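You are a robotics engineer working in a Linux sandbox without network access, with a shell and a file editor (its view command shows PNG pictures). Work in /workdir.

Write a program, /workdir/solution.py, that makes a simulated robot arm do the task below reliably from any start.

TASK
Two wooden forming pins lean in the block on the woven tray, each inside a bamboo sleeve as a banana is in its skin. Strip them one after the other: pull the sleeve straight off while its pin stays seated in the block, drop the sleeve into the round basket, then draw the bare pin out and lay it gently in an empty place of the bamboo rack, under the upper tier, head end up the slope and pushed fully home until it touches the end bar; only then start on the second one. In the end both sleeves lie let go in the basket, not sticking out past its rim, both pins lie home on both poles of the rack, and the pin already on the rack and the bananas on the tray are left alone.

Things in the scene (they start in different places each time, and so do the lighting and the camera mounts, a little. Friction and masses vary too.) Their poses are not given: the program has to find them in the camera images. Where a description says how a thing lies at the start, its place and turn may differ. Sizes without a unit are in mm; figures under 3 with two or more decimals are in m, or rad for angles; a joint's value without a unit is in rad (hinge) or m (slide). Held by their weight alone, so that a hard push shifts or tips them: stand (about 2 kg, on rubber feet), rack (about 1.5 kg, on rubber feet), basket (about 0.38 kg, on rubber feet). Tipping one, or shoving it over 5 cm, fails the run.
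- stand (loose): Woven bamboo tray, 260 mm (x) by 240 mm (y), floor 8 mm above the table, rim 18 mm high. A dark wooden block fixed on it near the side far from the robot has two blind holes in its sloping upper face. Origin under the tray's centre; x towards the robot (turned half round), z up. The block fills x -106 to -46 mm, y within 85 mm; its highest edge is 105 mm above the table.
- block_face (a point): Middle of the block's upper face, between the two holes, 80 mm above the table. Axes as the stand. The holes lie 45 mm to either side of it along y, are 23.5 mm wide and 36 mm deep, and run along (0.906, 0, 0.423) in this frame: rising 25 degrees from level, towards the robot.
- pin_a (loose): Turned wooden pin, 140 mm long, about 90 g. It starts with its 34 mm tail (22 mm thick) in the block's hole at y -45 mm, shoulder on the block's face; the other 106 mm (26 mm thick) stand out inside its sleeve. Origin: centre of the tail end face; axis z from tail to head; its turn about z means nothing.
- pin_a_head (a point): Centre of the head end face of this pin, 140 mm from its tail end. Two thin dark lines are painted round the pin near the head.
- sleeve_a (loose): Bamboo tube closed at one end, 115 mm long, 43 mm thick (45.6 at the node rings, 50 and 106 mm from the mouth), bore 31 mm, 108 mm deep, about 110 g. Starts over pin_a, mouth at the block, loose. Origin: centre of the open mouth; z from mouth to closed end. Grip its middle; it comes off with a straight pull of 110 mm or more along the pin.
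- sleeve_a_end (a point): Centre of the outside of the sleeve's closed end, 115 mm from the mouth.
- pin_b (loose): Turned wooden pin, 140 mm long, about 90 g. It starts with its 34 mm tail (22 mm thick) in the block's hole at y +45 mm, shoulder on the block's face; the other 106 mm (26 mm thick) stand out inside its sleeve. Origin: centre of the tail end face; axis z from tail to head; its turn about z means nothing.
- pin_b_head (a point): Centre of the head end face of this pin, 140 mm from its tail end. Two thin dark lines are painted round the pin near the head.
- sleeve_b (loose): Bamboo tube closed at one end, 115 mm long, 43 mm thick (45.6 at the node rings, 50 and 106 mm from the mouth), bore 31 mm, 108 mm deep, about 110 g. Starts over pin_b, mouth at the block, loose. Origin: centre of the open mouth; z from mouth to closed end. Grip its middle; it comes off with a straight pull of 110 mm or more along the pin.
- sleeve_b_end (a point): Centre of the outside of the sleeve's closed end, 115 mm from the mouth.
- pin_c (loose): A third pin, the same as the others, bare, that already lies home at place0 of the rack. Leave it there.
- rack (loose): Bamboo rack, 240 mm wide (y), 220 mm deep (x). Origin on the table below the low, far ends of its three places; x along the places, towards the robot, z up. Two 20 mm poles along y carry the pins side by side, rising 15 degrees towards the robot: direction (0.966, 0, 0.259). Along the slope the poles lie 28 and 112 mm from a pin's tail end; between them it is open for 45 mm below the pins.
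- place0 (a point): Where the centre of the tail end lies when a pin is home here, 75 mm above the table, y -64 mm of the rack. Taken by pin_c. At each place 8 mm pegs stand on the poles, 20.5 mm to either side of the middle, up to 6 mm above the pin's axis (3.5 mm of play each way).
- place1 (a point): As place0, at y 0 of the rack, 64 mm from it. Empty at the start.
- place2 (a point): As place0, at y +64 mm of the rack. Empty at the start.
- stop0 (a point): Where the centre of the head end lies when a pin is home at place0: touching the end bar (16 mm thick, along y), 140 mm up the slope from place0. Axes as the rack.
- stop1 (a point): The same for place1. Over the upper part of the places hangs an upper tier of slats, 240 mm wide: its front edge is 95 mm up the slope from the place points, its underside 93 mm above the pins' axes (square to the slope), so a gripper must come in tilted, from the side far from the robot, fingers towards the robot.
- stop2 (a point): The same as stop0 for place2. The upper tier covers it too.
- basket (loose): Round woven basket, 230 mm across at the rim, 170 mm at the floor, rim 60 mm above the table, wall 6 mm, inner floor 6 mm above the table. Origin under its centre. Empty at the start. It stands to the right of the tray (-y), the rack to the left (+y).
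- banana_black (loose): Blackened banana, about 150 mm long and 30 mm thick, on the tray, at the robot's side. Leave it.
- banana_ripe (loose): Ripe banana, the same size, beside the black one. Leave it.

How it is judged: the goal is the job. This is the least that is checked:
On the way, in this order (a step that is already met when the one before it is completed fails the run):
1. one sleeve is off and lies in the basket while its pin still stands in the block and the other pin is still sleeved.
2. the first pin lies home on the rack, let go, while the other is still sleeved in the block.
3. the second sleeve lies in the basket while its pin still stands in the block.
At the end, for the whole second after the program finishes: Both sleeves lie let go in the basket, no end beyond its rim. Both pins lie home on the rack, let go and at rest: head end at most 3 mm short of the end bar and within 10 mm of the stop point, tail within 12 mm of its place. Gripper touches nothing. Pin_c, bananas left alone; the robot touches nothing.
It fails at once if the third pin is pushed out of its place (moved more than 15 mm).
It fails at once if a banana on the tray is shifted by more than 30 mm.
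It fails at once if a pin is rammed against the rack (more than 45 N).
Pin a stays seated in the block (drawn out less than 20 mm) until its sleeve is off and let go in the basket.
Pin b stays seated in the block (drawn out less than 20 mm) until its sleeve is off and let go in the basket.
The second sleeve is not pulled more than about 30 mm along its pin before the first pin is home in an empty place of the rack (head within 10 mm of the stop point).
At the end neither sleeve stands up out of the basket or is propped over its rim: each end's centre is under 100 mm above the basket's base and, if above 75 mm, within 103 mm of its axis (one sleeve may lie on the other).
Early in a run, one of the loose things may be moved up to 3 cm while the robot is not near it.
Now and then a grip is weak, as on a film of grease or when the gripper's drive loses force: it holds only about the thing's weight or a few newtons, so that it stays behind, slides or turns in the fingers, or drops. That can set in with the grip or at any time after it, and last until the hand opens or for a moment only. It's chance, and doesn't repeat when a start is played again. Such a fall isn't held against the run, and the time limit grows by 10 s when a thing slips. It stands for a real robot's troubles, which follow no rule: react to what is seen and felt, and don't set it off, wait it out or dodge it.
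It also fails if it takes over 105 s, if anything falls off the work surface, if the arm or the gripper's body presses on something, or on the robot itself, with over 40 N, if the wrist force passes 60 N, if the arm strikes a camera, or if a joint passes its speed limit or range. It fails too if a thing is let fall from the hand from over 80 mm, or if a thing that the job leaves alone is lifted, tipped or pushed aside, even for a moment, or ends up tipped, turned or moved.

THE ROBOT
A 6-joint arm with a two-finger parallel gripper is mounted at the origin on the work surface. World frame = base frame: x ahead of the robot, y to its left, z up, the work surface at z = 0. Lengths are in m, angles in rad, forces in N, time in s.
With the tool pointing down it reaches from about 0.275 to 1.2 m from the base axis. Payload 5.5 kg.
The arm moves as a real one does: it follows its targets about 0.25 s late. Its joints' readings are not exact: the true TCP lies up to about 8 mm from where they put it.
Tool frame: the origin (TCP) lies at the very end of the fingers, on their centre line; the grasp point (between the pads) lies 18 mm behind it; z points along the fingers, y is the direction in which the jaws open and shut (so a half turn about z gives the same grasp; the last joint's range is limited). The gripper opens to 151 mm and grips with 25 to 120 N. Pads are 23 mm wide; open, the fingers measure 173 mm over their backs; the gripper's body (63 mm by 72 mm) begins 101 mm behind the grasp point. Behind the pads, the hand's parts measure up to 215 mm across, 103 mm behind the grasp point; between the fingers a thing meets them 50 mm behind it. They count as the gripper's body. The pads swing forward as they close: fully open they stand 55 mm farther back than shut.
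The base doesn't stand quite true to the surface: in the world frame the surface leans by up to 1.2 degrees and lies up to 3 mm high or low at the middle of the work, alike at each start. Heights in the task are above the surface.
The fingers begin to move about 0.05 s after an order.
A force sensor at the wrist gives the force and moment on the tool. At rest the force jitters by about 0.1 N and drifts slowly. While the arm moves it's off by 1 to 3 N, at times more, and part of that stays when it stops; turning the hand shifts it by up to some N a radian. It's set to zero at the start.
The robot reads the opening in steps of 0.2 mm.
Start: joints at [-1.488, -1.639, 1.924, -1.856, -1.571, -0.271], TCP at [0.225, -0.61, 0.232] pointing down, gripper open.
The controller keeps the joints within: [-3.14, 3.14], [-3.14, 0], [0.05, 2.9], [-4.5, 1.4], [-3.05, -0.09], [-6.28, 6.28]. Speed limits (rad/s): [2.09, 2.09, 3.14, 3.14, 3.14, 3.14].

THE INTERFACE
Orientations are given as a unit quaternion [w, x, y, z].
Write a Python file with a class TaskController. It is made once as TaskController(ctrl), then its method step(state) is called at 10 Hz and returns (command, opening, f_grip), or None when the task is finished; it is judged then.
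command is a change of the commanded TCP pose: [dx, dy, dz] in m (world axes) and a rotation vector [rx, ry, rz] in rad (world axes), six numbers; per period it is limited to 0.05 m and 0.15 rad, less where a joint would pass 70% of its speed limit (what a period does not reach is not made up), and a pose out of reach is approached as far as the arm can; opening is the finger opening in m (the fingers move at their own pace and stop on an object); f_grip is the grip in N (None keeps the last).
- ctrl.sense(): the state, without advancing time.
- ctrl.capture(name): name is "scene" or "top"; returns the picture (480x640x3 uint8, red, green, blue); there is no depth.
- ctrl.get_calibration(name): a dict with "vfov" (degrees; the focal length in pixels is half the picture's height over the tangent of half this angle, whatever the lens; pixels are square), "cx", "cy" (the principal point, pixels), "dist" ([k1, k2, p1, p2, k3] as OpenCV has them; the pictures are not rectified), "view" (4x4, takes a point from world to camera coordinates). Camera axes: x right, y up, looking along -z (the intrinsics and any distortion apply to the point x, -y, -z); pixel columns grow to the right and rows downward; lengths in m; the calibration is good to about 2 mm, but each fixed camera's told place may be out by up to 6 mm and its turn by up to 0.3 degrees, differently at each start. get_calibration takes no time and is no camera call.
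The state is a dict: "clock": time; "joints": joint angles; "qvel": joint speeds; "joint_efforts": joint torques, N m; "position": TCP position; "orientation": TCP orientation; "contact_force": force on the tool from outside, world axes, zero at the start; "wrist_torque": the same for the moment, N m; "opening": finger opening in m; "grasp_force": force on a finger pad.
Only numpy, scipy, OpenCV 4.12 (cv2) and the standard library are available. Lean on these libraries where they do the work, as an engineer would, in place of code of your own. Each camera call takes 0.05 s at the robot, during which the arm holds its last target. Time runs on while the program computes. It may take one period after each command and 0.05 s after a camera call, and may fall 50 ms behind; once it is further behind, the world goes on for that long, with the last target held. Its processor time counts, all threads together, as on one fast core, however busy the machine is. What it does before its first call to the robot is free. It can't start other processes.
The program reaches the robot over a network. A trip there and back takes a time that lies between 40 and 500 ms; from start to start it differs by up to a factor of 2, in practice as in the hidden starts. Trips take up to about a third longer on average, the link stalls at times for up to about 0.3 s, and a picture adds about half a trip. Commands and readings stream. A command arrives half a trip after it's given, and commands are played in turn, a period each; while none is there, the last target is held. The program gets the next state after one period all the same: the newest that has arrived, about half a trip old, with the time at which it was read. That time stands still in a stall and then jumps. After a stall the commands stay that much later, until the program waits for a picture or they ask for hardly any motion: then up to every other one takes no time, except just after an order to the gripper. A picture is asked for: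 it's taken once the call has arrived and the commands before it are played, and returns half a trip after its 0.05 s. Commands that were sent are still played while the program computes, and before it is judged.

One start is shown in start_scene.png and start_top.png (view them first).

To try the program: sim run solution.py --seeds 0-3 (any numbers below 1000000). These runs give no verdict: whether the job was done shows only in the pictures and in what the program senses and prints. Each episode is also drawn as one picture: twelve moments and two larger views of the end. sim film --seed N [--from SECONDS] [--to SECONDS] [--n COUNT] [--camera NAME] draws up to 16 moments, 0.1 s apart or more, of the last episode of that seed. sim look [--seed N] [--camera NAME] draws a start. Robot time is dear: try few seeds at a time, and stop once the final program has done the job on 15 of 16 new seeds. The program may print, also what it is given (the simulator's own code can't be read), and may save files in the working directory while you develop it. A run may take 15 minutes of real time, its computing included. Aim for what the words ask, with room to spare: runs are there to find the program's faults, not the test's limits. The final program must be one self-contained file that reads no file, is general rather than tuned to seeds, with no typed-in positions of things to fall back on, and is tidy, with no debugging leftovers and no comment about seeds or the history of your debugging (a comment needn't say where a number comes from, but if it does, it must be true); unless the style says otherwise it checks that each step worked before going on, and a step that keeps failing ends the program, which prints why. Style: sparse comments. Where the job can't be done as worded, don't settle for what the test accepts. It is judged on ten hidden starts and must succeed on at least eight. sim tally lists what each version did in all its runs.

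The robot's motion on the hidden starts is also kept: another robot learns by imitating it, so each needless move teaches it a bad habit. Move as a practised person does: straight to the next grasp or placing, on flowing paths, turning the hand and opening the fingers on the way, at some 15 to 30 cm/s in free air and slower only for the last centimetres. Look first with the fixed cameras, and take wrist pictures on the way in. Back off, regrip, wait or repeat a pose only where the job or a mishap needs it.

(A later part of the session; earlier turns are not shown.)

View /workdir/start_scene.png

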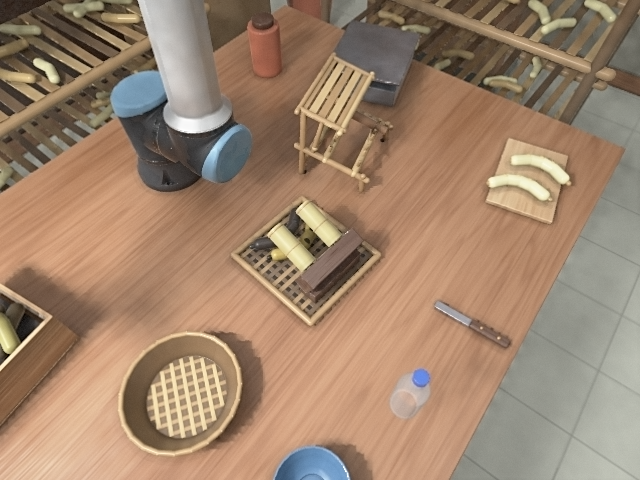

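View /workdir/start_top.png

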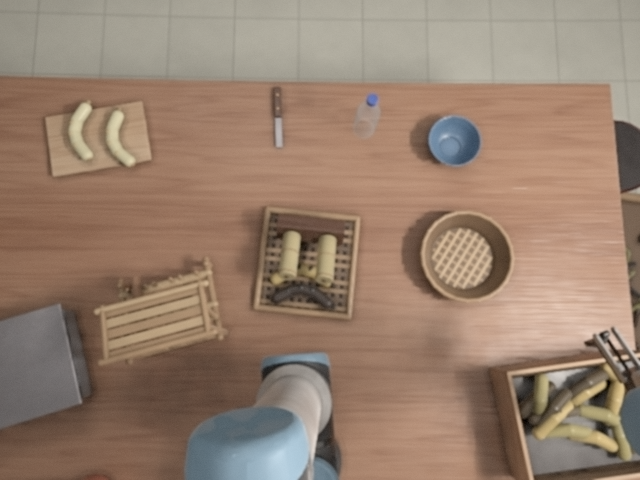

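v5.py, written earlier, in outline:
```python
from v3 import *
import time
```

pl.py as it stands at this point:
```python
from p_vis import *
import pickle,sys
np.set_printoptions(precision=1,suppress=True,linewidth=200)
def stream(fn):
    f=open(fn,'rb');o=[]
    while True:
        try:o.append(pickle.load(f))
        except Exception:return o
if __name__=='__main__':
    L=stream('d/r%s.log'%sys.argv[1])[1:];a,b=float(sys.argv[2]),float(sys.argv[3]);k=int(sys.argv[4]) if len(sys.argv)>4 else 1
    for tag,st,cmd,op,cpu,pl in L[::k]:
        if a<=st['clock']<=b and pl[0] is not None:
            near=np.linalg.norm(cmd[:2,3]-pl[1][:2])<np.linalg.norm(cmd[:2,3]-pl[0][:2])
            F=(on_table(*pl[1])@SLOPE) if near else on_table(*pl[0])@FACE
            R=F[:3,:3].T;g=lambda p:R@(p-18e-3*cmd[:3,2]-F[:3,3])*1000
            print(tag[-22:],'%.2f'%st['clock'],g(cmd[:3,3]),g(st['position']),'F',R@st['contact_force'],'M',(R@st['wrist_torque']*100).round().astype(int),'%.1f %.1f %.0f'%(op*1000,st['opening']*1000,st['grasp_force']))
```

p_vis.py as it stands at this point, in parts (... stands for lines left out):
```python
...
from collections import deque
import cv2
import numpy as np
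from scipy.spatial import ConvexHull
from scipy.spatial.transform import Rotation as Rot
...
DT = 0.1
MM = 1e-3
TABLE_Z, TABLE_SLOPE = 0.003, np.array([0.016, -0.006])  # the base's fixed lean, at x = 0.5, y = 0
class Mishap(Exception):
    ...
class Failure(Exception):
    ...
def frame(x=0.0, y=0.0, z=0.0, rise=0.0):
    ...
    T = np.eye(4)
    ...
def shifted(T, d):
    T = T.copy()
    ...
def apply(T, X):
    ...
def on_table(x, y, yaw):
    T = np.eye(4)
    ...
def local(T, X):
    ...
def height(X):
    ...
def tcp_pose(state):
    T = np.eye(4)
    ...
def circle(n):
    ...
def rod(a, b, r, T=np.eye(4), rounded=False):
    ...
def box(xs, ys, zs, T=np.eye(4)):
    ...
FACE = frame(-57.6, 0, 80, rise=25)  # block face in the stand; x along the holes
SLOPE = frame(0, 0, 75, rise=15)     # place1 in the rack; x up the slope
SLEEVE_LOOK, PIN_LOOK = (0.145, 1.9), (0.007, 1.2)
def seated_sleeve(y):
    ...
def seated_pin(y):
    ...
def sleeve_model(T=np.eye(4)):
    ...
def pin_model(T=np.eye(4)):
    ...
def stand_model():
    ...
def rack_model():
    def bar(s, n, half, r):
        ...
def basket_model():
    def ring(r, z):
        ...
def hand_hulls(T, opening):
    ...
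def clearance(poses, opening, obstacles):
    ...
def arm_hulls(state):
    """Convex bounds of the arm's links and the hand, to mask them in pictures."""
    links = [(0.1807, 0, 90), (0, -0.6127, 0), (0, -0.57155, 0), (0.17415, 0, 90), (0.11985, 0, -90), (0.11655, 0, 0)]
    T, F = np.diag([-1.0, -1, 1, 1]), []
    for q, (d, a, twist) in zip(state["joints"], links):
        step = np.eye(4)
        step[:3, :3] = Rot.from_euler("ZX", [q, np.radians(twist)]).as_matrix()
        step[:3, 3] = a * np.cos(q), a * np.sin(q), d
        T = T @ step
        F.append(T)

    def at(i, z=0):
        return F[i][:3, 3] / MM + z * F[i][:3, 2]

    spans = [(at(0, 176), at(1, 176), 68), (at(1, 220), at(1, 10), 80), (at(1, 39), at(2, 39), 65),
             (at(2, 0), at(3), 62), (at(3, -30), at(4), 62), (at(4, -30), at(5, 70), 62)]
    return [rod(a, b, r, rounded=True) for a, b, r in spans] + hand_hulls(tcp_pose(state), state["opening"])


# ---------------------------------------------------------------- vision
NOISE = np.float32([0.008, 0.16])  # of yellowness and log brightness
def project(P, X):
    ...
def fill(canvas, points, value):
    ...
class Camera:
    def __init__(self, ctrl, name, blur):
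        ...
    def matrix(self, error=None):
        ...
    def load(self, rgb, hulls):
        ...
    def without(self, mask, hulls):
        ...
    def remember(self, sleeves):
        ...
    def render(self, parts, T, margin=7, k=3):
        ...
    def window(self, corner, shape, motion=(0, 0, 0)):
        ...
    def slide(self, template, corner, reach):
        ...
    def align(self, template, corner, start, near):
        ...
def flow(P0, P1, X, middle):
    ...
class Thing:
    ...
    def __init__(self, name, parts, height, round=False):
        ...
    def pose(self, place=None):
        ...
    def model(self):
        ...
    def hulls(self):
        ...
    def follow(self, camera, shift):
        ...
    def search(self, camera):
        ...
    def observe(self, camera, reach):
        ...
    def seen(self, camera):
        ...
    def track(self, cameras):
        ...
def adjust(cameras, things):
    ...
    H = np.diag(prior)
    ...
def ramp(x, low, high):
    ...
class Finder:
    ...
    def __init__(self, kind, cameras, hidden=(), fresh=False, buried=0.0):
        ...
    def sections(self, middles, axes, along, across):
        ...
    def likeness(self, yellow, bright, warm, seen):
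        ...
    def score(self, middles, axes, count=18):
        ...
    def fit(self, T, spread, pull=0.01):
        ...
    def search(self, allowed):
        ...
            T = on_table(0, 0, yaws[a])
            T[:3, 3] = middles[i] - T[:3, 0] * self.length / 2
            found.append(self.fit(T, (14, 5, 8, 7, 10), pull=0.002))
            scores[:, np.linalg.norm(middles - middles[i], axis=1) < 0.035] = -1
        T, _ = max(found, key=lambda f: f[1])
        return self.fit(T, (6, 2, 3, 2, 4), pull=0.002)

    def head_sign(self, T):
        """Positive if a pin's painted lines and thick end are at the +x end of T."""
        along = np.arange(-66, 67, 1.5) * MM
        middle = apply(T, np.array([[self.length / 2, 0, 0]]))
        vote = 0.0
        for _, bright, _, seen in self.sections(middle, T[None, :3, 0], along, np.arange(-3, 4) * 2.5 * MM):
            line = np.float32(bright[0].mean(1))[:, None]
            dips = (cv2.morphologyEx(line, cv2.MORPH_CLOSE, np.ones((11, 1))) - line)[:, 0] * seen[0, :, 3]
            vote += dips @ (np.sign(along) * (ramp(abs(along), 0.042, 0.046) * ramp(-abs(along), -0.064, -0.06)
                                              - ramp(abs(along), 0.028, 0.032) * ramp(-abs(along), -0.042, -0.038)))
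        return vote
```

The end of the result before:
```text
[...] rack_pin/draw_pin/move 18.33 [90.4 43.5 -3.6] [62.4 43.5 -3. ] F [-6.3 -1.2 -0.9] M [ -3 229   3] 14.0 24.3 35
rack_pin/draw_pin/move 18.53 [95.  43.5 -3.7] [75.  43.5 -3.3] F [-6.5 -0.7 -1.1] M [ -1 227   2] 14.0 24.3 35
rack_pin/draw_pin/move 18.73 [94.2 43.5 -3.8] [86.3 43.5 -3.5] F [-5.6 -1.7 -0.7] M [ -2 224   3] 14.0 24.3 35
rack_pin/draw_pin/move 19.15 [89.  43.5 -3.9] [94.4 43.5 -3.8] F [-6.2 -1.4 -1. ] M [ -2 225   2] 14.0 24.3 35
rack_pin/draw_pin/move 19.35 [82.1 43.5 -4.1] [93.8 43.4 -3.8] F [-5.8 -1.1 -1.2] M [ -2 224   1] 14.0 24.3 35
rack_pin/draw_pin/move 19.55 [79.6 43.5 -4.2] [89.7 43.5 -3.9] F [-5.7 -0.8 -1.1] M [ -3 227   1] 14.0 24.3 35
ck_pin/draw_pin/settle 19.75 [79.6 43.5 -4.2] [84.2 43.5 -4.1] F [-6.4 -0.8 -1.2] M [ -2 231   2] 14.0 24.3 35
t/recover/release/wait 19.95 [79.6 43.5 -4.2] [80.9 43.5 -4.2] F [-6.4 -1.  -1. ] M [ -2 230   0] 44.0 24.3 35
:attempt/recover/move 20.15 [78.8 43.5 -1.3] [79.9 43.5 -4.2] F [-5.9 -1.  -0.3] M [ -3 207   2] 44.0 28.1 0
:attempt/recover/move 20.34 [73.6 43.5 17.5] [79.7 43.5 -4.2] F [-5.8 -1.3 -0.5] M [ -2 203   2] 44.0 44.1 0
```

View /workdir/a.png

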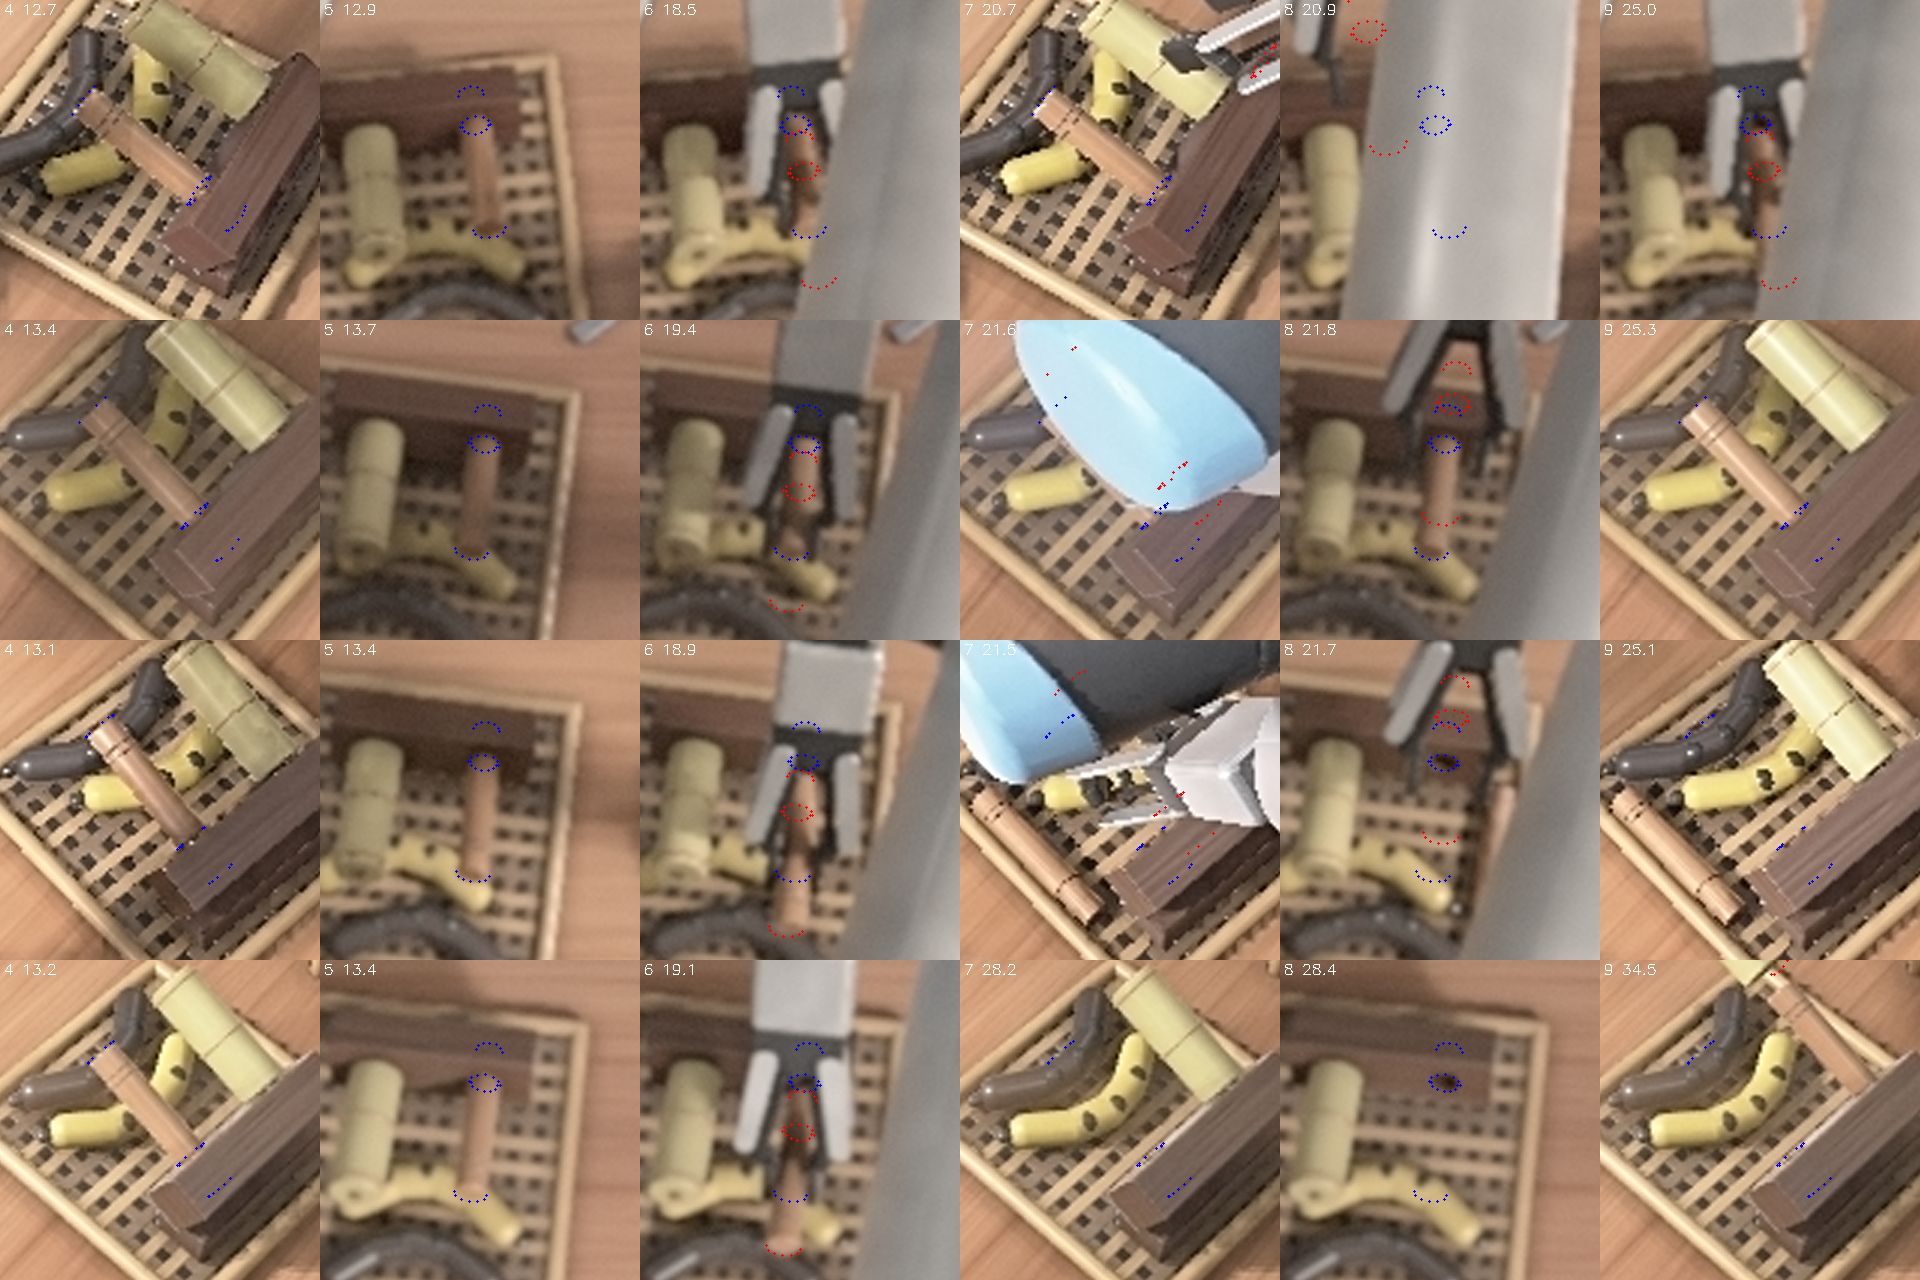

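```bash
cd /workdir; cat > t3.py <<'E'
from v5 import *
np.set_printoptions(precision=2,linewidth=250)
def setup(k):
    cams,pics=load(k)
    for n,c in cams.items():c.error=pics[3][4][n=='top']
    S=on_table(*pics[3][5][0])
    for p in pics[:2]:c=cams[p[1]];c.load(p[2],arm_hulls(p[3]));c.remember([S@seated_sleeve(y) for y in(45,-45)])
    return cams,pics,S
if __name__=='__main__':
  for k,j in (('2_687',6),('2_687',5),('2_484',5),('2_484',4)):
    cams,pics,S=setup(k);p=pics[j];c=cams[p[1]];c.load(p[2],arm_hulls(p[3]));F=Finder('pin',[c]);T=S@seated_pin(45)@frame(51*(j==6))
    al=np.arange(10,90,5)*MM
    m=next(F.sections(apply(T,np.array([[.07,0,0]])),T[None,:3,0],al,np.array([-1.2,-.4,0,.4,1.2])*.013))
    print(k,j);print(al*1000+70)
    for ch in range(2):print(m[ch,0].T)
    print(m[2,0,:,2],m[3,0,:,2],F.likeness(*m)[0],sep='\n')
E
python3 t3.py; sim film --seed 11 --from 33 --to 48 --n 12
```

```text
2_687 6
[ 80.  85.  90.  95. 100. 105. 110. 115. 120. 125. 130. 135. 140. 145. 150. 155.]
[[ 0.3   0.34  0.52  0.66  0.69  0.58  0.41  0.21  0.08 -0.   -0.08 -0.13 -0.12 -0.08 -0.04  0.11]
 [ 0.   -0.01  0.03  0.04  0.08  0.1   0.07  0.06  0.04  0.01 -0.04 -0.09 -0.13 -0.13 -0.12  0.03]
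 [-0.   -0.01 -0.01  0.01 -0.01 -0.    0.01 -0.   -0.    0.   -0.06 -0.09 -0.14 -0.16 -0.16 -0.07]
 [-0.   -0.   -0.01  0.   -0.    0.    0.    0.02  0.01  0.01 -0.02 -0.08 -0.15 -0.14 -0.15 -0.17]
 [-0.    0.03  0.03  0.12  0.19  0.15  0.09  0.07  0.14  0.18  0.15  0.02 -0.12 -0.15 -0.16 -0.13]]
[[-0.54 -0.8  -1.12 -1.17 -0.99 -0.74 -0.84 -0.85 -0.61 -0.57 -0.44 -0.43 -0.48 -0.7  -0.93 -1.01]
 [-0.37 -0.31 -0.26 -0.22 -0.24 -0.22 -0.22 -0.19 -0.18 -0.14 -0.14 -0.21 -0.4  -0.56 -0.75 -0.97]
 [-0.05 -0.02  0.    0.02  0.01  0.02  0.01  0.05  0.07  0.03 -0.1  -0.21 -0.38 -0.46 -0.61 -0.88]
 [-0.03  0.07  0.11  0.14  0.17  0.16  0.12  0.16  0.17  0.11 -0.08 -0.25 -0.39 -0.41 -0.48 -0.64]
 [-0.86 -0.71 -0.67 -0.57 -0.37 -0.14 -0.18 -0.16 -0.    0.11 -0.09 -0.54 -0.56 -0.43 -0.39 -0.42]]
[1.02 1.04 1.05 1.03 0.98 0.97 1.01 1.02 1.02 1.02 1.01 0.86 0.62 0.45 0.47 0.63]
[1.   1.   1.   1.   1.   0.96 0.62 0.   0.   0.   0.   0.   0.   0.   0.   0.  ]
[ 1.    1.    1.    1.    1.    0.85  0.54  0.    0.    0.    0.    0.   -0.   -0.   -0.   -0.  ]
2_687 5
[ 80.  85.  90.  95. 100. 105. 110. 115. 120. 125. 130. 135. 140. 145. 150. 155.]
[[0.18 0.21 0.21 0.17 0.21 0.33 0.51 0.83 0.99 1.11 1.14 1.19 1.21 1.27 1.32 1.32]
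 [0.05 0.07 0.06 0.05 0.08 0.1  0.11 0.14 0.17 0.22 0.37 0.71 1.   1.18 1.28 1.31]
 [0.03 0.02 0.04 0.01 0.03 0.05 0.05 0.04 0.01 0.03 0.14 0.54 0.95 1.15 1.23 1.26]
 [0.03 0.02 0.05 0.01 0.04 0.06 0.04 0.03 0.   0.   0.1  0.46 0.9  1.1  1.14 1.15]
 [0.17 0.19 0.18 0.16 0.18 0.19 0.19 0.13 0.1  0.05 0.1  0.27 0.61 0.82 0.84 0.8 ]]
[[-0.31 -0.14 -0.28 -0.6  -0.45 -0.13 -0.19 -0.29  0.04  0.17  0.14  0.17  0.19  0.1  -0.16 -0.67]
 [-0.24 -0.24 -0.24 -0.23 -0.24 -0.28 -0.24 -0.18 -0.14 -0.12 -0.19 -0.19  0.11  0.24  0.19  0.01]
 [-0.06 -0.07 -0.07 -0.06 -0.07 -0.1  -0.08 -0.01  0.04  0.05 -0.08 -0.19  0.08  0.28  0.27  0.19]
 [ 0.02  0.03  0.03  0.03  0.03  0.02  0.01  0.07  0.12  0.14  0.06 -0.08  0.14  0.33  0.36  0.31]
 [-0.19 -0.01 -0.06 -0.29 -0.27  0.01  0.07 -0.1  -0.28 -0.19 -0.11 -0.21 -0.27  0.02  0.13 -0.14]]
[1.07 1.08 1.08 1.06 1.04 1.04 1.04 1.02 1.01 1.02 1.11 1.21 1.09 1.   1.   1.02]
[1. 1. 1. 1. 1. 1. 1. 1. 1. 1. 1. 1. 1. 1. 1. 1.]
[ 0.82  0.47  0.39  0.97  0.95  0.36  0.47  0.48  0.82  0.35 -0.28 -0.4  -0.4  -0.4  -0.4  -0.4 ]
2_484 5
[ 80.  85.  90.  95. 100. 105. 110. 115. 120. 125. 130. 135. 140. 145. 150. 155.]
[[0.21 0.3  0.27 0.22 0.22 0.27 0.42 0.59 0.76 0.85 0.92 1.02 1.06 1.01 0.76 0.46]
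 [0.13 0.16 0.14 0.17 0.16 0.17 0.19 0.22 0.2  0.19 0.3  0.57 0.87 1.03 1.01 0.78]
 [0.14 0.12 0.14 0.16 0.15 0.18 0.19 0.15 0.12 0.13 0.25 0.55 0.88 1.04 1.11 0.96]
 [0.14 0.13 0.15 0.19 0.16 0.17 0.16 0.14 0.12 0.14 0.29 0.68 0.96 1.11 1.2  1.16]
 [0.19 0.23 0.26 0.26 0.2  0.24 0.27 0.25 0.2  0.28 0.54 0.83 1.04 1.17 1.21 1.25]]
[[-0.66 -0.37 -0.23 -0.33 -0.57 -0.57 -0.42 -0.35 -0.37 -0.4  -0.27 -0.23 -0.3  -0.55 -0.68 -0.48]
 [-0.24 -0.26 -0.27 -0.27 -0.31 -0.32 -0.32 -0.31 -0.29 -0.3  -0.43 -0.47 -0.28 -0.21 -0.37 -0.48]
 [-0.17 -0.19 -0.23 -0.25 -0.28 -0.3  -0.32 -0.29 -0.27 -0.29 -0.42 -0.48 -0.21 -0.08 -0.2  -0.37]
 [-0.13 -0.16 -0.21 -0.24 -0.28 -0.31 -0.32 -0.3  -0.29 -0.29 -0.4  -0.43 -0.13 -0.03 -0.13 -0.28]
 [-0.4  -0.3  -0.19 -0.26 -0.41 -0.45 -0.35 -0.34 -0.49 -0.55 -0.38 -0.08  0.04  0.03 -0.03 -0.11]]
[1.11 1.11 1.12 1.12 1.09 1.09 1.1  1.11 1.11 1.16 1.31 1.39 1.24 1.14 1.15 1.13]
[1. 1. 1. 1. 1. 1. 1. 1. 1. 1. 1. 1. 1. 1. 1. 1.]
[ 0.95  0.72  0.1   0.08  0.75  0.83  0.41  0.47  0.94  0.99  0.49 -0.4  -0.4  -0.4  -0.4  -0.4 ]
2_484 4
[ 80.  85.  90.  95. 100. 105. 110. 115. 120. 125. 130. 135. 140. 145. 150. 155.]
[[ 1.03  1.11  1.18  1.23  1.    0.63  0.37  0.29  0.24  0.19  0.13  0.08  0.01  0.05  0.21  0.4 ]
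 [ 0.15  0.15  0.18  0.19  0.2   0.17  0.13  0.14  0.15  0.11  0.1   0.05 -0.03 -0.05  0.14  0.4 ]
 [ 0.11  0.11  0.12  0.13  0.11  0.08  0.08  0.07  0.06  0.04  0.05  0.01 -0.04 -0.06  0.17  0.41]
 [ 0.13  0.11  0.12  0.17  0.17  0.1   0.07  0.09  0.1   0.05  0.01 -0.03 -0.06 -0.05  0.13  0.37]
 [ 1.    0.94  1.01  1.33  1.31  0.91  0.45  0.3   0.37  0.34  0.12 -0.04 -0.1  -0.12 -0.01  0.23]]
[[-0.59 -0.67 -0.4  -0.19 -0.24 -0.45 -0.62 -0.76 -0.71 -0.77 -0.64 -0.57 -0.69 -0.55 -0.35 -0.19]
 [-0.14 -0.15 -0.1  -0.14 -0.18 -0.21 -0.25 -0.26 -0.23 -0.16 -0.17 -0.19 -0.42 -0.61 -0.7  -0.26]
 [-0.08 -0.1  -0.1  -0.11 -0.15 -0.19 -0.2  -0.22 -0.17 -0.09 -0.11 -0.17 -0.43 -0.59 -0.36 -0.16]
 [-0.1  -0.12 -0.14 -0.17 -0.2  -0.23 -0.23 -0.25 -0.22 -0.14 -0.17 -0.21 -0.46 -0.58 -0.39 -0.18]
 [-0.61 -0.81 -0.59 -0.16 -0.08 -0.23 -0.4  -0.4  -0.21 -0.35 -0.75 -0.6  -0.43 -0.48 -0.57 -0.46]]
[0.85 0.86 0.87 0.87 0.87 0.86 0.85 0.83 0.82 0.82 0.84 0.8  0.72 0.59 0.64 0.77]
[1. 1. 1. 1. 1. 1. 1. 1. 1. 1. 1. 1. 1. 1. 1. 1.]
[ 1.    1.    1.    1.    1.    1.    0.99  0.97  0.8   0.99  1.    1.   -0.18 -0.37 -0.22 -0.38]
picture: /workdir/pics/part_0_11.png
```

View /workdir/pics/part_0_11.png

```bash
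cd /workdir; python3 pl.py 2_687 33.5 36 2;  python3 pl.py 2_687 40.5 47.5 1 | cut -c10-; cat > t4.py <<'E'
from t3 import *
cams,pics,S=setup('2_687')
for p in pics[9:11]:cams[p[1]].load(p[2],arm_hulls(p[3]))
F=Finder('pin',cams.values(),fresh=True);T,sc=F.search(lambda X:X[:,0]>0);print(local(S,apply(T,np.array([[0,0,0],[.14,0,0]])))*1000,sc)
cv2.imwrite('a.png',np.hstack([draw(cams[p[1]],p[2],[T],'pin',320) for p in pics[9:11]])[:,:,::-1])
E
python3 t4.py
```

View /workdir/a.png

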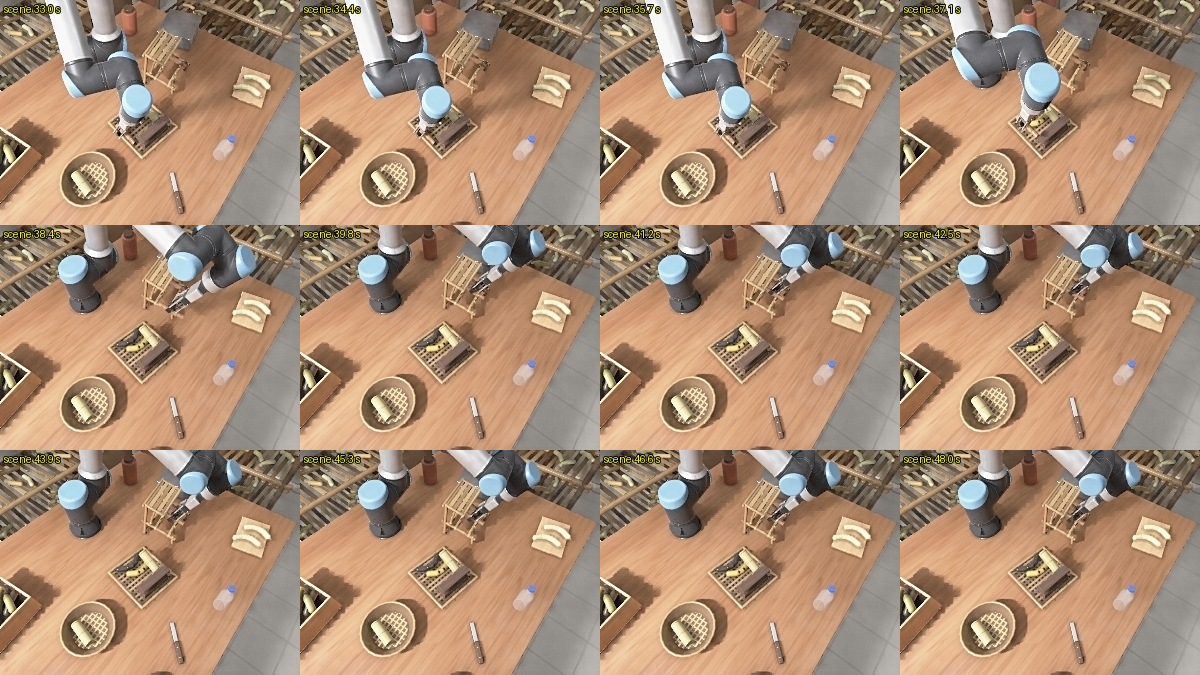

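```text
pt/rack_pin/pick/touch 33.51 [ 48.3  98.3 -65.8] [ 48.7  98.3 -62.1] F [-3.8 -1.   0.9] M [-1 97  1] 48.0 47.9 0
pt/rack_pin/pick/touch 33.71 [ 48.1  98.3 -67.3] [ 48.5  98.3 -63.7] F [-3.8 -0.9  0.9] M [-2 97  1] 48.0 47.9 0
pt/rack_pin/pick/touch 33.91 [ 48.   98.3 -67.9] [ 48.3  98.3 -65.3] F [-3.8 -0.9  1.3] M [ 1 98  1] 48.0 47.9 0
_pin/pick/clasp/settle 34.10 [ 48.   98.3 -67.9] [ 48.2  98.3 -66.8] F [-3.4 -0.7  1.2] M [ 0 97  0] 48.0 47.9 0
pt/rack_pin/pick/clasp 34.31 [ 48.   98.3 -67.9] [ 48.1  98.3 -67.7] F [-3.6 -1.1  0.8] M [-1 96  1] 44.0 47.9 0
pt/rack_pin/pick/clasp 34.51 [ 48.   98.3 -67.9] [ 48.   98.3 -67.9] F [-3.6 -1.   0.8] M [-1 98  0] 40.0 44.3 0
pt/rack_pin/pick/clasp 34.71 [ 48.   98.3 -67.9] [ 48.   98.3 -67.9] F [-3.4 -1.3  0.7] M [ 0 98  0] 36.0 40.3 0
pt/rack_pin/pick/clasp 34.90 [ 48.   98.3 -67.9] [ 48.   98.3 -67.9] F [-3.6 -1.2  0.9] M [ 0 97  0] 32.0 36.4 0
pt/rack_pin/pick/clasp 35.11 [ 48.   98.3 -67.9] [ 48.   98.3 -67.9] F [-3.7 -1.1  1.1] M [10 93 -1] 28.0 32.2 0
_pin/pick/clasp/settle 35.31 [ 48.  100.4 -68. ] [ 48.   98.4 -67.9] F [-3.1  0.3  2.1] M [54 83 -5] 30.1 28.4 1
_pin/pick/clasp/settle 35.51 [ 48.  100.4 -68. ] [ 48.   98.8 -67.9] F [-3.6 -1.8  1.3] M [-22  91   3] 30.1 30.1 0
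pt/rack_pin/pick/clasp 35.71 [ 48.  100.4 -68. ] [ 48.   99.9 -67.9] F [-3.1 -2.3  1.5] M [-34  87   6] 14.0 30.1 0
pt/rack_pin/pick/clasp 35.91 [ 48.   99.  -67.9] [ 48.  100.1 -67.5] F [ 3.6 -6.9 12.4] M [-230 -135   29] 14.0 22.5 35
ay_down/touch 40.50 [56.3 -1.5 18. ] [56.3 -1.5 24.4] F [-6.2 -1.4 -1.3] M [ -6 194   2] 14.0 22.3 35
ay_down/touch 40.61 [56.3 -1.5 16.8] [56.3 -1.5 23.1] F [-6.1 -0.8 -1.2] M [ -5 195   2] 14.0 22.3 35
ay_down/touch 40.71 [56.3 -1.5 15.6] [56.3 -1.5 21.9] F [-6.  -0.9 -1.2] M [ -4 194   1] 14.0 22.3 35
ay_down/touch 40.81 [56.3 -1.5 14.4] [56.3 -1.5 20.7] F [-6.7 -0.7 -0.1] M [ -3 200   2] 14.0 22.3 35
ay_down/touch 40.91 [56.3 -1.5 21.7] [56.1 -1.5 20. ] F [-3.1 -0.5 14.8] M [  15 -106    8] 14.0 22.3 36
ay_down/touch 41.00 [56.3 -1.5 20.2] [55.9 -1.6 19.5] F [ 1.2  0.2 28.7] M [  39 -438   16] 14.0 22.3 38
ay_down/touch 41.11 [56.3 -1.5 20.2] [55.8 -1.6 19.1] F [ 6.2  1.  45.7] M [  72 -850   25] 14.0 22.3 39
ay_down/touch 41.20 [56.3 -1.5 20.2] [55.7 -1.6 18.9] F [ 8.2  1.5 49.6] M [  82 -965   29] 14.0 22.3 40
lay_down/wait 41.31 [56.3 -1.5 20.2] [55.9 -1.6 19.6] F [ 1.4  0.7 23. ] M [  42 -381   17] 25.2 22.3 37
lay_down/wait 41.41 [56.3 -1.5 20.2] [56.  -1.5 20. ] F [-2.6  0.2 12.2] M [  24 -111   10] 25.2 22.3 36
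lay_down/wait 41.51 [56.3 -1.5 20.2] [56.1 -1.5 20.2] F [-4.  -0.1  7.2] M [16 12  7] 25.2 22.3 36
ay_down/touch 41.61 [56.3 -1.5 19.4] [56.1 -1.5 20.1] F [-6.7 -0.8 -0. ] M [ -5 204   1] 25.2 25.2 5
ay_down/touch 41.71 [56.3 -1.5 18.6] [56.2 -1.5 20.1] F [-6.5 -0.8 -0.3] M [ -5 202   1] 25.2 25.2 5
ay_down/touch 41.81 [56.3 -1.5 17.8] [56.2 -1.5 20.1] F [-6.6 -1.  -0.6] M [ -6 202   0] 25.2 25.2 5
ay_down/touch 41.91 [56.3 -1.5 17. ] [56.2 -1.5 20.1] F [-6.3 -1.  -0.3] M [ -5 196   1] 25.2 25.2 5
ay_down/touch 42.01 [56.3 -1.5 16.2] [56.2 -1.5 19.9] F [-6.  -1.1  2.4] M [ -4 148   1] 25.2 25.2 5
ay_down/touch 42.11 [56.3 -1.5 15.4] [56.1 -1.5 19.6] F [-4.6 -0.7  7.9] M [ 4 33  4] 25.2 25.2 6
ay_down/touch 42.21 [56.3 -1.5 14.6] [56.  -1.6 19.2] F [-4.2 -0.6 11.8] M [  5 -38   5] 25.2 25.2 6
ay_down/touch 42.31 [56.3 -1.5 13.8] [55.9 -1.6 18.6] F [-4.7 -0.  13.5] M [  9 -42   5] 25.2 25.2 7
ay_down/touch 42.41 [56.3 -1.5 13. ] [55.7 -1.6 18. ] F [-5.  -0.7 14.6] M [  1 -39   2] 25.2 25.2 7
ay_down/touch 42.51 [56.3 -1.5 19. ] [55.6 -1.6 17.3] F [-5.8 -0.7 15.9] M [ -4 -36   1] 25.2 25.2 8
ay_down/touch 42.61 [56.3 -1.5 17.5] [55.5 -1.6 16.6] F [-5.9 -0.1 16.6] M [  4 -32   3] 25.2 25.2 9
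ay_down/touch 42.71 [56.3 -1.5 17.5] [55.4 -1.6 15.9] F [-6.1 -1.  17.8] M [ -4 -29   3] 25.2 25.2 9
ay_down/touch 42.81 [56.3 -1.5 17.5] [55.4 -1.6 15.5] F [-6.9 -0.7 15.9] M [-2 15 -1] 25.2 25.2 9
/release/wait 42.91 [56.3 -1.5 17.5] [55.7 -1.6 16.2] F [-6.8 -1.2  0.7] M [ -7 208   2] 42.0 25.2 8
/release/wait 43.00 [56.3 -1.5 17.5] [56.2 -1.5 16.7] F [-5.7 -1.  -1.3] M [ -4 192   2] 42.0 25.2 8
ush_home/move 43.11 [56.3 -1.5 16.7] [56.3 -1.5 17.1] F [-6.  -0.9 -1.2] M [ -5 193   2] 42.0 25.2 8
ush_home/move 43.21 [56.3 -1.5 14.7] [56.3 -1.5 17.3] F [-5.5 -0.7 -0.5] M [ -6 171   1] 42.0 34.2 0
ush_home/move 43.31 [56.3 -1.5 11.5] [56.3 -1.5 17.4] F [-5.4 -0.7 -0.6] M [ -4 172   1] 42.0 42.1 0
ush_home/move 43.41 [56.3 -1.5  7.5] [56.3 -1.5 17.4] F [-5.8 -0.8 -0.6] M [ -4 171   1] 42.0 42.1 0
ush_home/move 43.51 [56.3 -1.5  4. ] [56.3 -1.5 17.1] F [-5.9 -0.5 -0.2] M [ -4 170   1] 42.0 42.1 0
ush_home/move 43.61 [56.3 -1.5  1.6] [56.3 -1.5 16.1] F [-5.4 -0.7 -0.3] M [ -5 172   3] 42.0 42.1 0
ush_home/move 43.71 [56.3 -1.5  0.3] [56.3 -1.6 14.2] F [-5.6 -0.9 -0.2] M [ -5 170   3] 42.0 42.1 0
ush_home/move 43.81 [56.3 -1.5 -0. ] [56.3 -1.5 11.4] F [-5.4 -1.1 -0.2] M [ -5 171   1] 42.0 42.1 0
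/clasp/settle 43.91 [56.3 -1.5 -0. ] [56.3 -1.5  8.2] F [-5.2 -1.1 -0.6] M [ -5 172   2] 42.0 42.1 0
/clasp/settle 44.01 [56.3 -1.5 -0. ] [56.3 -1.5  5.3] F [-5.6 -1.  -0.4] M [ -6 171   1] 42.0 42.1 0
/clasp/settle 44.11 [56.3 -1.5 -0. ] [56.3 -1.5  3. ] F [-5.7 -1.4 -0.5] M [ -5 173   1] 42.0 42.1 0
/clasp/settle 44.21 [56.3 -1.5 -0. ] [56.3 -1.5  1.5] F [-5.8 -0.8 -0.4] M [ -5 172   1] 42.0 42.1 0
sh_home/clasp 44.31 [56.3 -1.5 -0. ] [56.3 -1.5  0.8] F [-5.3 -0.5  0.1] M [ -5 172   0] 40.0 42.1 0
sh_home/clasp 44.41 [56.3 -1.5 -0. ] [56.3 -1.5  0.4] F [-5.2 -1.  -0.4] M [ -5 171   1] 38.0 42.1 0
sh_home/clasp 44.51 [56.3 -1.5 -0. ] [56.3 -1.5  0.2] F [-5.4 -0.8 -0.3] M [ -6 171   2] 36.0 42.1 0
sh_home/clasp 44.61 [56.3 -1.5 -0. ] [56.3 -1.5  0.1] F [-5.3 -1.  -0.1] M [ -7 172   2] 34.0 40.1 0
sh_home/clasp 44.69 [56.3 -1.5 -0. ] [56.3 -1.5  0. ] F [-5.5 -0.9 -0. ] M [ -4 171   1] 32.0 38.0 0
sh_home/clasp 44.69 [56.3 -1.5 -0. ] [56.3 -1.5  0. ] F [-5.5 -0.9 -0. ] M [ -4 171   1] 30.0 38.0 0
sh_home/clasp 44.91 [56.3 -1.5 -0. ] [56.3 -1.5  0. ] F [-5.6 -1.  -0.3] M [ -5 172   0] 28.0 34.0 0
sh_home/clasp 45.01 [56.3 -1.5 -0. ] [56.3 -1.5 -0. ] F [-5.4 -0.7 -0.4] M [ -5 170   1] 26.0 31.9 0
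sh_home/clasp 45.11 [56.3 -1.5 -0. ] [56.3 -1.5 -0. ] F [-5.5 -1.  -0.3] M [ -5 171   0] 24.0 30.1 0
sh_home/clasp 45.21 [56.3 -1.5 -0. ] [56.3 -1.5 -0. ] F [-5.5 -1.  -0.5] M [ -5 171   2] 22.0 28.1 0
sh_home/clasp 45.31 [56.3 -1.5 -0. ] [56.3 -1.5 -0. ] F [-5.6 -0.9 -0.4] M [ -9 172   1] 14.0 26.1 0
sh_home/clasp 45.40 [56.3 -1.5 -0. ] [56.2 -1.6  0.1] F [-5.3 -1.1  1.9] M [ -8 134   0] 14.0 24.7 23
sh_home/clasp 45.51 [56.3 -1.5 -0. ] [56.2 -1.6  0.2] F [-5.4 -0.9  2.5] M [ -8 124  -2] 14.0 24.1 35
me/nudge/move 45.61 [56.3 -1.5  0.3] [56.2 -1.6  0.2] F [-5.9 -0.8 -0.6] M [ -6 179   1] 14.0 25.0 18
me/nudge/move 45.71 [56.3 -1.5  0.7] [56.3 -1.5  0. ] F [-6.1 -0.6 -0.4] M [ -8 182   1] 14.0 25.6 5
me/nudge/move 45.81 [56.3 -1.5  1.2] [56.3 -1.5  0. ] F [-6.  -1.1 -0.4] M [ -7 180   0] 14.0 25.6 5
me/nudge/move 45.88 [56.3 -1.5  1.5] [56.3 -1.6  0. ] F [-5.8 -0.8 -0.4] M [ -8 183   0] 14.0 25.6 5
h_home/settle 46.01 [56.3 -1.5  1.5] [56.3 -1.5  0.1] F [-6.1 -1.  -1.1] M [ -6 185   1] 14.0 25.6 5
h_home/settle 46.11 [56.3 -1.5  1.5] [56.3 -1.5  0.3] F [-5.7 -1.  -1.1] M [ -5 178   0] 14.0 25.6 5
h_home/settle 46.21 [56.3 -1.5  1.5] [56.3 -1.5  0.7] F [-5.8 -0.6 -1. ] M [ -3 175   1] 14.0 25.6 4
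sh_home/touch 46.31 [57.1 -1.5  1.5] [56.3 -1.6  1. ] F [-5.7 -0.7 -0.8] M [ -4 177   0] 14.0 25.6 4
sh_home/touch 46.41 [57.9 -1.5  1.5] [56.3 -1.6  1.2] F [-5.7 -0.5 -1.2] M [ -4 173   2] 14.0 25.6 4
sh_home/touch 46.50 [58.7 -1.5  1.5] [56.3 -1.6  1.3] F [-5.9 -0.7 -0.8] M [ -3 175   2] 14.0 25.6 4
sh_home/touch 46.61 [59.5 -1.5  1.5] [56.4 -1.5  1.4] F [-6.  -0.7 -0.7] M [ -4 181   1] 14.0 25.6 4
sh_home/touch 46.71 [54.9 -1.5  1.5] [56.6 -1.6  1.5] F [-6.5 -0.7 -0.2] M [ -4 188   1] 14.0 25.6 4
sh_home/touch 46.81 [56.4 -1.5  1.5] [57.1 -1.6  1.5] F [-6.3 -0.9 -0.4] M [ -3 188   2] 14.0 25.6 4
sh_home/touch 46.91 [56.4 -1.5  1.5] [57.7 -1.6  1.5] F [-6.  -1.2 -0.1] M [ -4 186   1] 14.0 25.6 4
sh_home/touch 47.00 [56.4 -1.5  1.5] [58.2 -1.6  1.5] F [-6.  -0.5 -0.1] M [ -2 180   2] 14.0 25.6 4
/release/wait 47.11 [56.4 -1.5  1.5] [57.5 -1.5  1.5] F [-5.5 -0.8  0.2] M [ -6 157   2] 42.0 25.6 4
/release/wait 47.21 [56.4 -1.5  1.5] [56.8 -1.5  1.5] F [-5.6 -0.9 -0.3] M [ -3 156   2] 42.0 25.6 4
ush_home/move 47.31 [56.4 -1.5  1.2] [56.6 -1.5  1.5] F [-5.2 -1.   0.1] M [ -4 157   1] 42.0 25.6 4
ush_home/move 47.39 [56.4 -1.5  0.7] [56.5 -1.6  1.5] F [-5.5 -0.8 -0.2] M [ -5 171   2] 42.0 30.8 0
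[[-53.6  100.25  30.19]
 [ 86.39  99.33  31.18]] 0.8259581923484802
```

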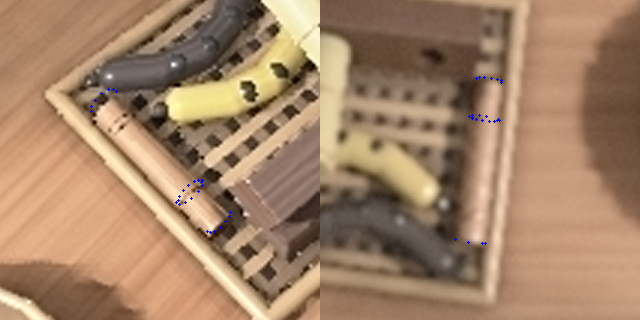

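```bash
cd /workdir; python3 - <<'E'
s=open('p_vis.py').read()
s=s.replace("(at(1, 39), at(2, 39), 65)","(at(1, 39), at(2, 39), 50)")
s=s.replace('''    def head_sign''','''    def shortfall(self, before, T, drawn):
        """How many mm a pin, drawn `drawn` mm to pose T, falls short; `before` saw it still in its hole."""
        along = np.arange(30 - drawn, 71, 2.0)
        grid = apply(T, np.array([[self.length / 2, 0, 0]])), T[None, :3, 0], along * MM, np.array([-3, 0, 3]) * MM
        covered, beyond = along < 55 - drawn, along > 76 - drawn
        votes = np.zeros(len(along))
        for old, new in zip(before.sections(*grid), self.sections(*grid)):
            old, new = (m[:, 0].mean(-1).T / [0.1, 0.5, 0.15, 1] for m in (old, new))
            pin = np.median(old[covered, :3], axis=0)
            margin = np.linalg.norm(new[:, :3] - old[:, :3], axis=1) - np.linalg.norm(new[:, :3] - pin, axis=1)
            votes += margin.clip(-1, 1) * old[:, 3] * new[:, 3] * beyond
        support = np.cumsum(votes)
        return 70 - along[support > support.max() - 2][-1]

    def head_sign''')
open('p_vis.py','w').write(s)
E
cat > t5.py <<'E'
from t3 import *
import sys
for k in sys.argv[1:]:
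    cams,pics,S=setup(k);last=None
    for j,p in enumerate(pics):
        if p[1]=='top' and j>2:
            c=cams['top'];c.load(p[2],arm_hulls(p[3]));F=Finder('pin',[c])
            g=apply(tcp(p[3]),np.array([0,0,-.018]));q=local(S@FACE,g)*1000
            if abs(q[0]-93)<6 and abs(q[2]+4)<4:
                y=45*np.sign(q[1]);d=q[0]-43
                print(k,j,y,round(d),F.shortfall(last,S@seated_pin(y)@frame(d,0,1),d), 'if drawn 25 more:',F.shortfall(last,S@seated_pin(y)@frame(d+25,0,1),d+25))
            elif abs(q[1])>200 and q[1]>0:last=F
E
python3 t5.py 2_247 2_484 2_687 2_780; cat > weak.py <<'E'
from pl import *
import glob
for f in sorted(glob.glob('d/r%s*.log'%(sys.argv[1] if len(sys.argv)>1 else ''))):
    L=stream(f)[1:];ev=[];run=0
    for i,(tag,st,cmd,op,cpu,pl) in enumerate(L):
        w=.3<st['grasp_force']<15 and op<st['opening']-.005 and st['opening']>.02 and i>0 and L[i-1][3]==op
        run=run+1 if w else 0
        if run==2:ev.append((round(st['clock'],1),tag[-25:],round(st['grasp_force'],1)))
    print(f,ev)
E
python3 weak.py
```

```text
2_247 6 45.0 50 -0.36578712155007054 if drawn 25 more: 0.6342128784499295
2_247 9 45.0 50 -0.21514172820002386 if drawn 25 more: 0.7848582717999761
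2_247 15 -45.0 50 -0.21265102269900638 if drawn 25 more: 0.7873489773009936
2_484 6 45.0 50 41.89064830526331 if drawn 25 more: 66.89064830526331
2_687 6 45.0 50 -0.2127454574555685 if drawn 25 more: 20.78725454254443
2_687 16 -45.0 51 0.9048012302881006 if drawn 25 more: 17.9048012302881
2_780 6 45.0 50 -0.4824399575356324 if drawn 25 more: 18.517560042464368
2_780 12 -45.0 50 -0.08538128647354881 if drawn 25 more: 18.91461871352645
d/r000.log []
d/r001.log []
d/r002.log [(31.8, 'pull:strip/move', 2.7)]
d/r003.log [(33.1, 'pull:strip/move', 10.6)]
d/r1_285.log [(9.3, 'pull:', 11.5), (21.1, 'clasp2:', 1.3)]
d/r1_379.log []
d/r1_710.log []
d/r1_760.log []
d/r2_247.log [(17.3, 'pt/rack_pin/draw_pin/move', 2.3)]
d/r2_484.log [(11.6, 'strip/drop_sleeve/go/move', 11.8), (18.1, 'pt/rack_pin/draw_pin/move', 2.3)]
d/r2_687.log [(35.8, 'tempt/rack_pin/pick/clasp', 2.1), (45.8, '_pin/push_home/nudge/move', 4.6)]
d/r2_780.log []
```

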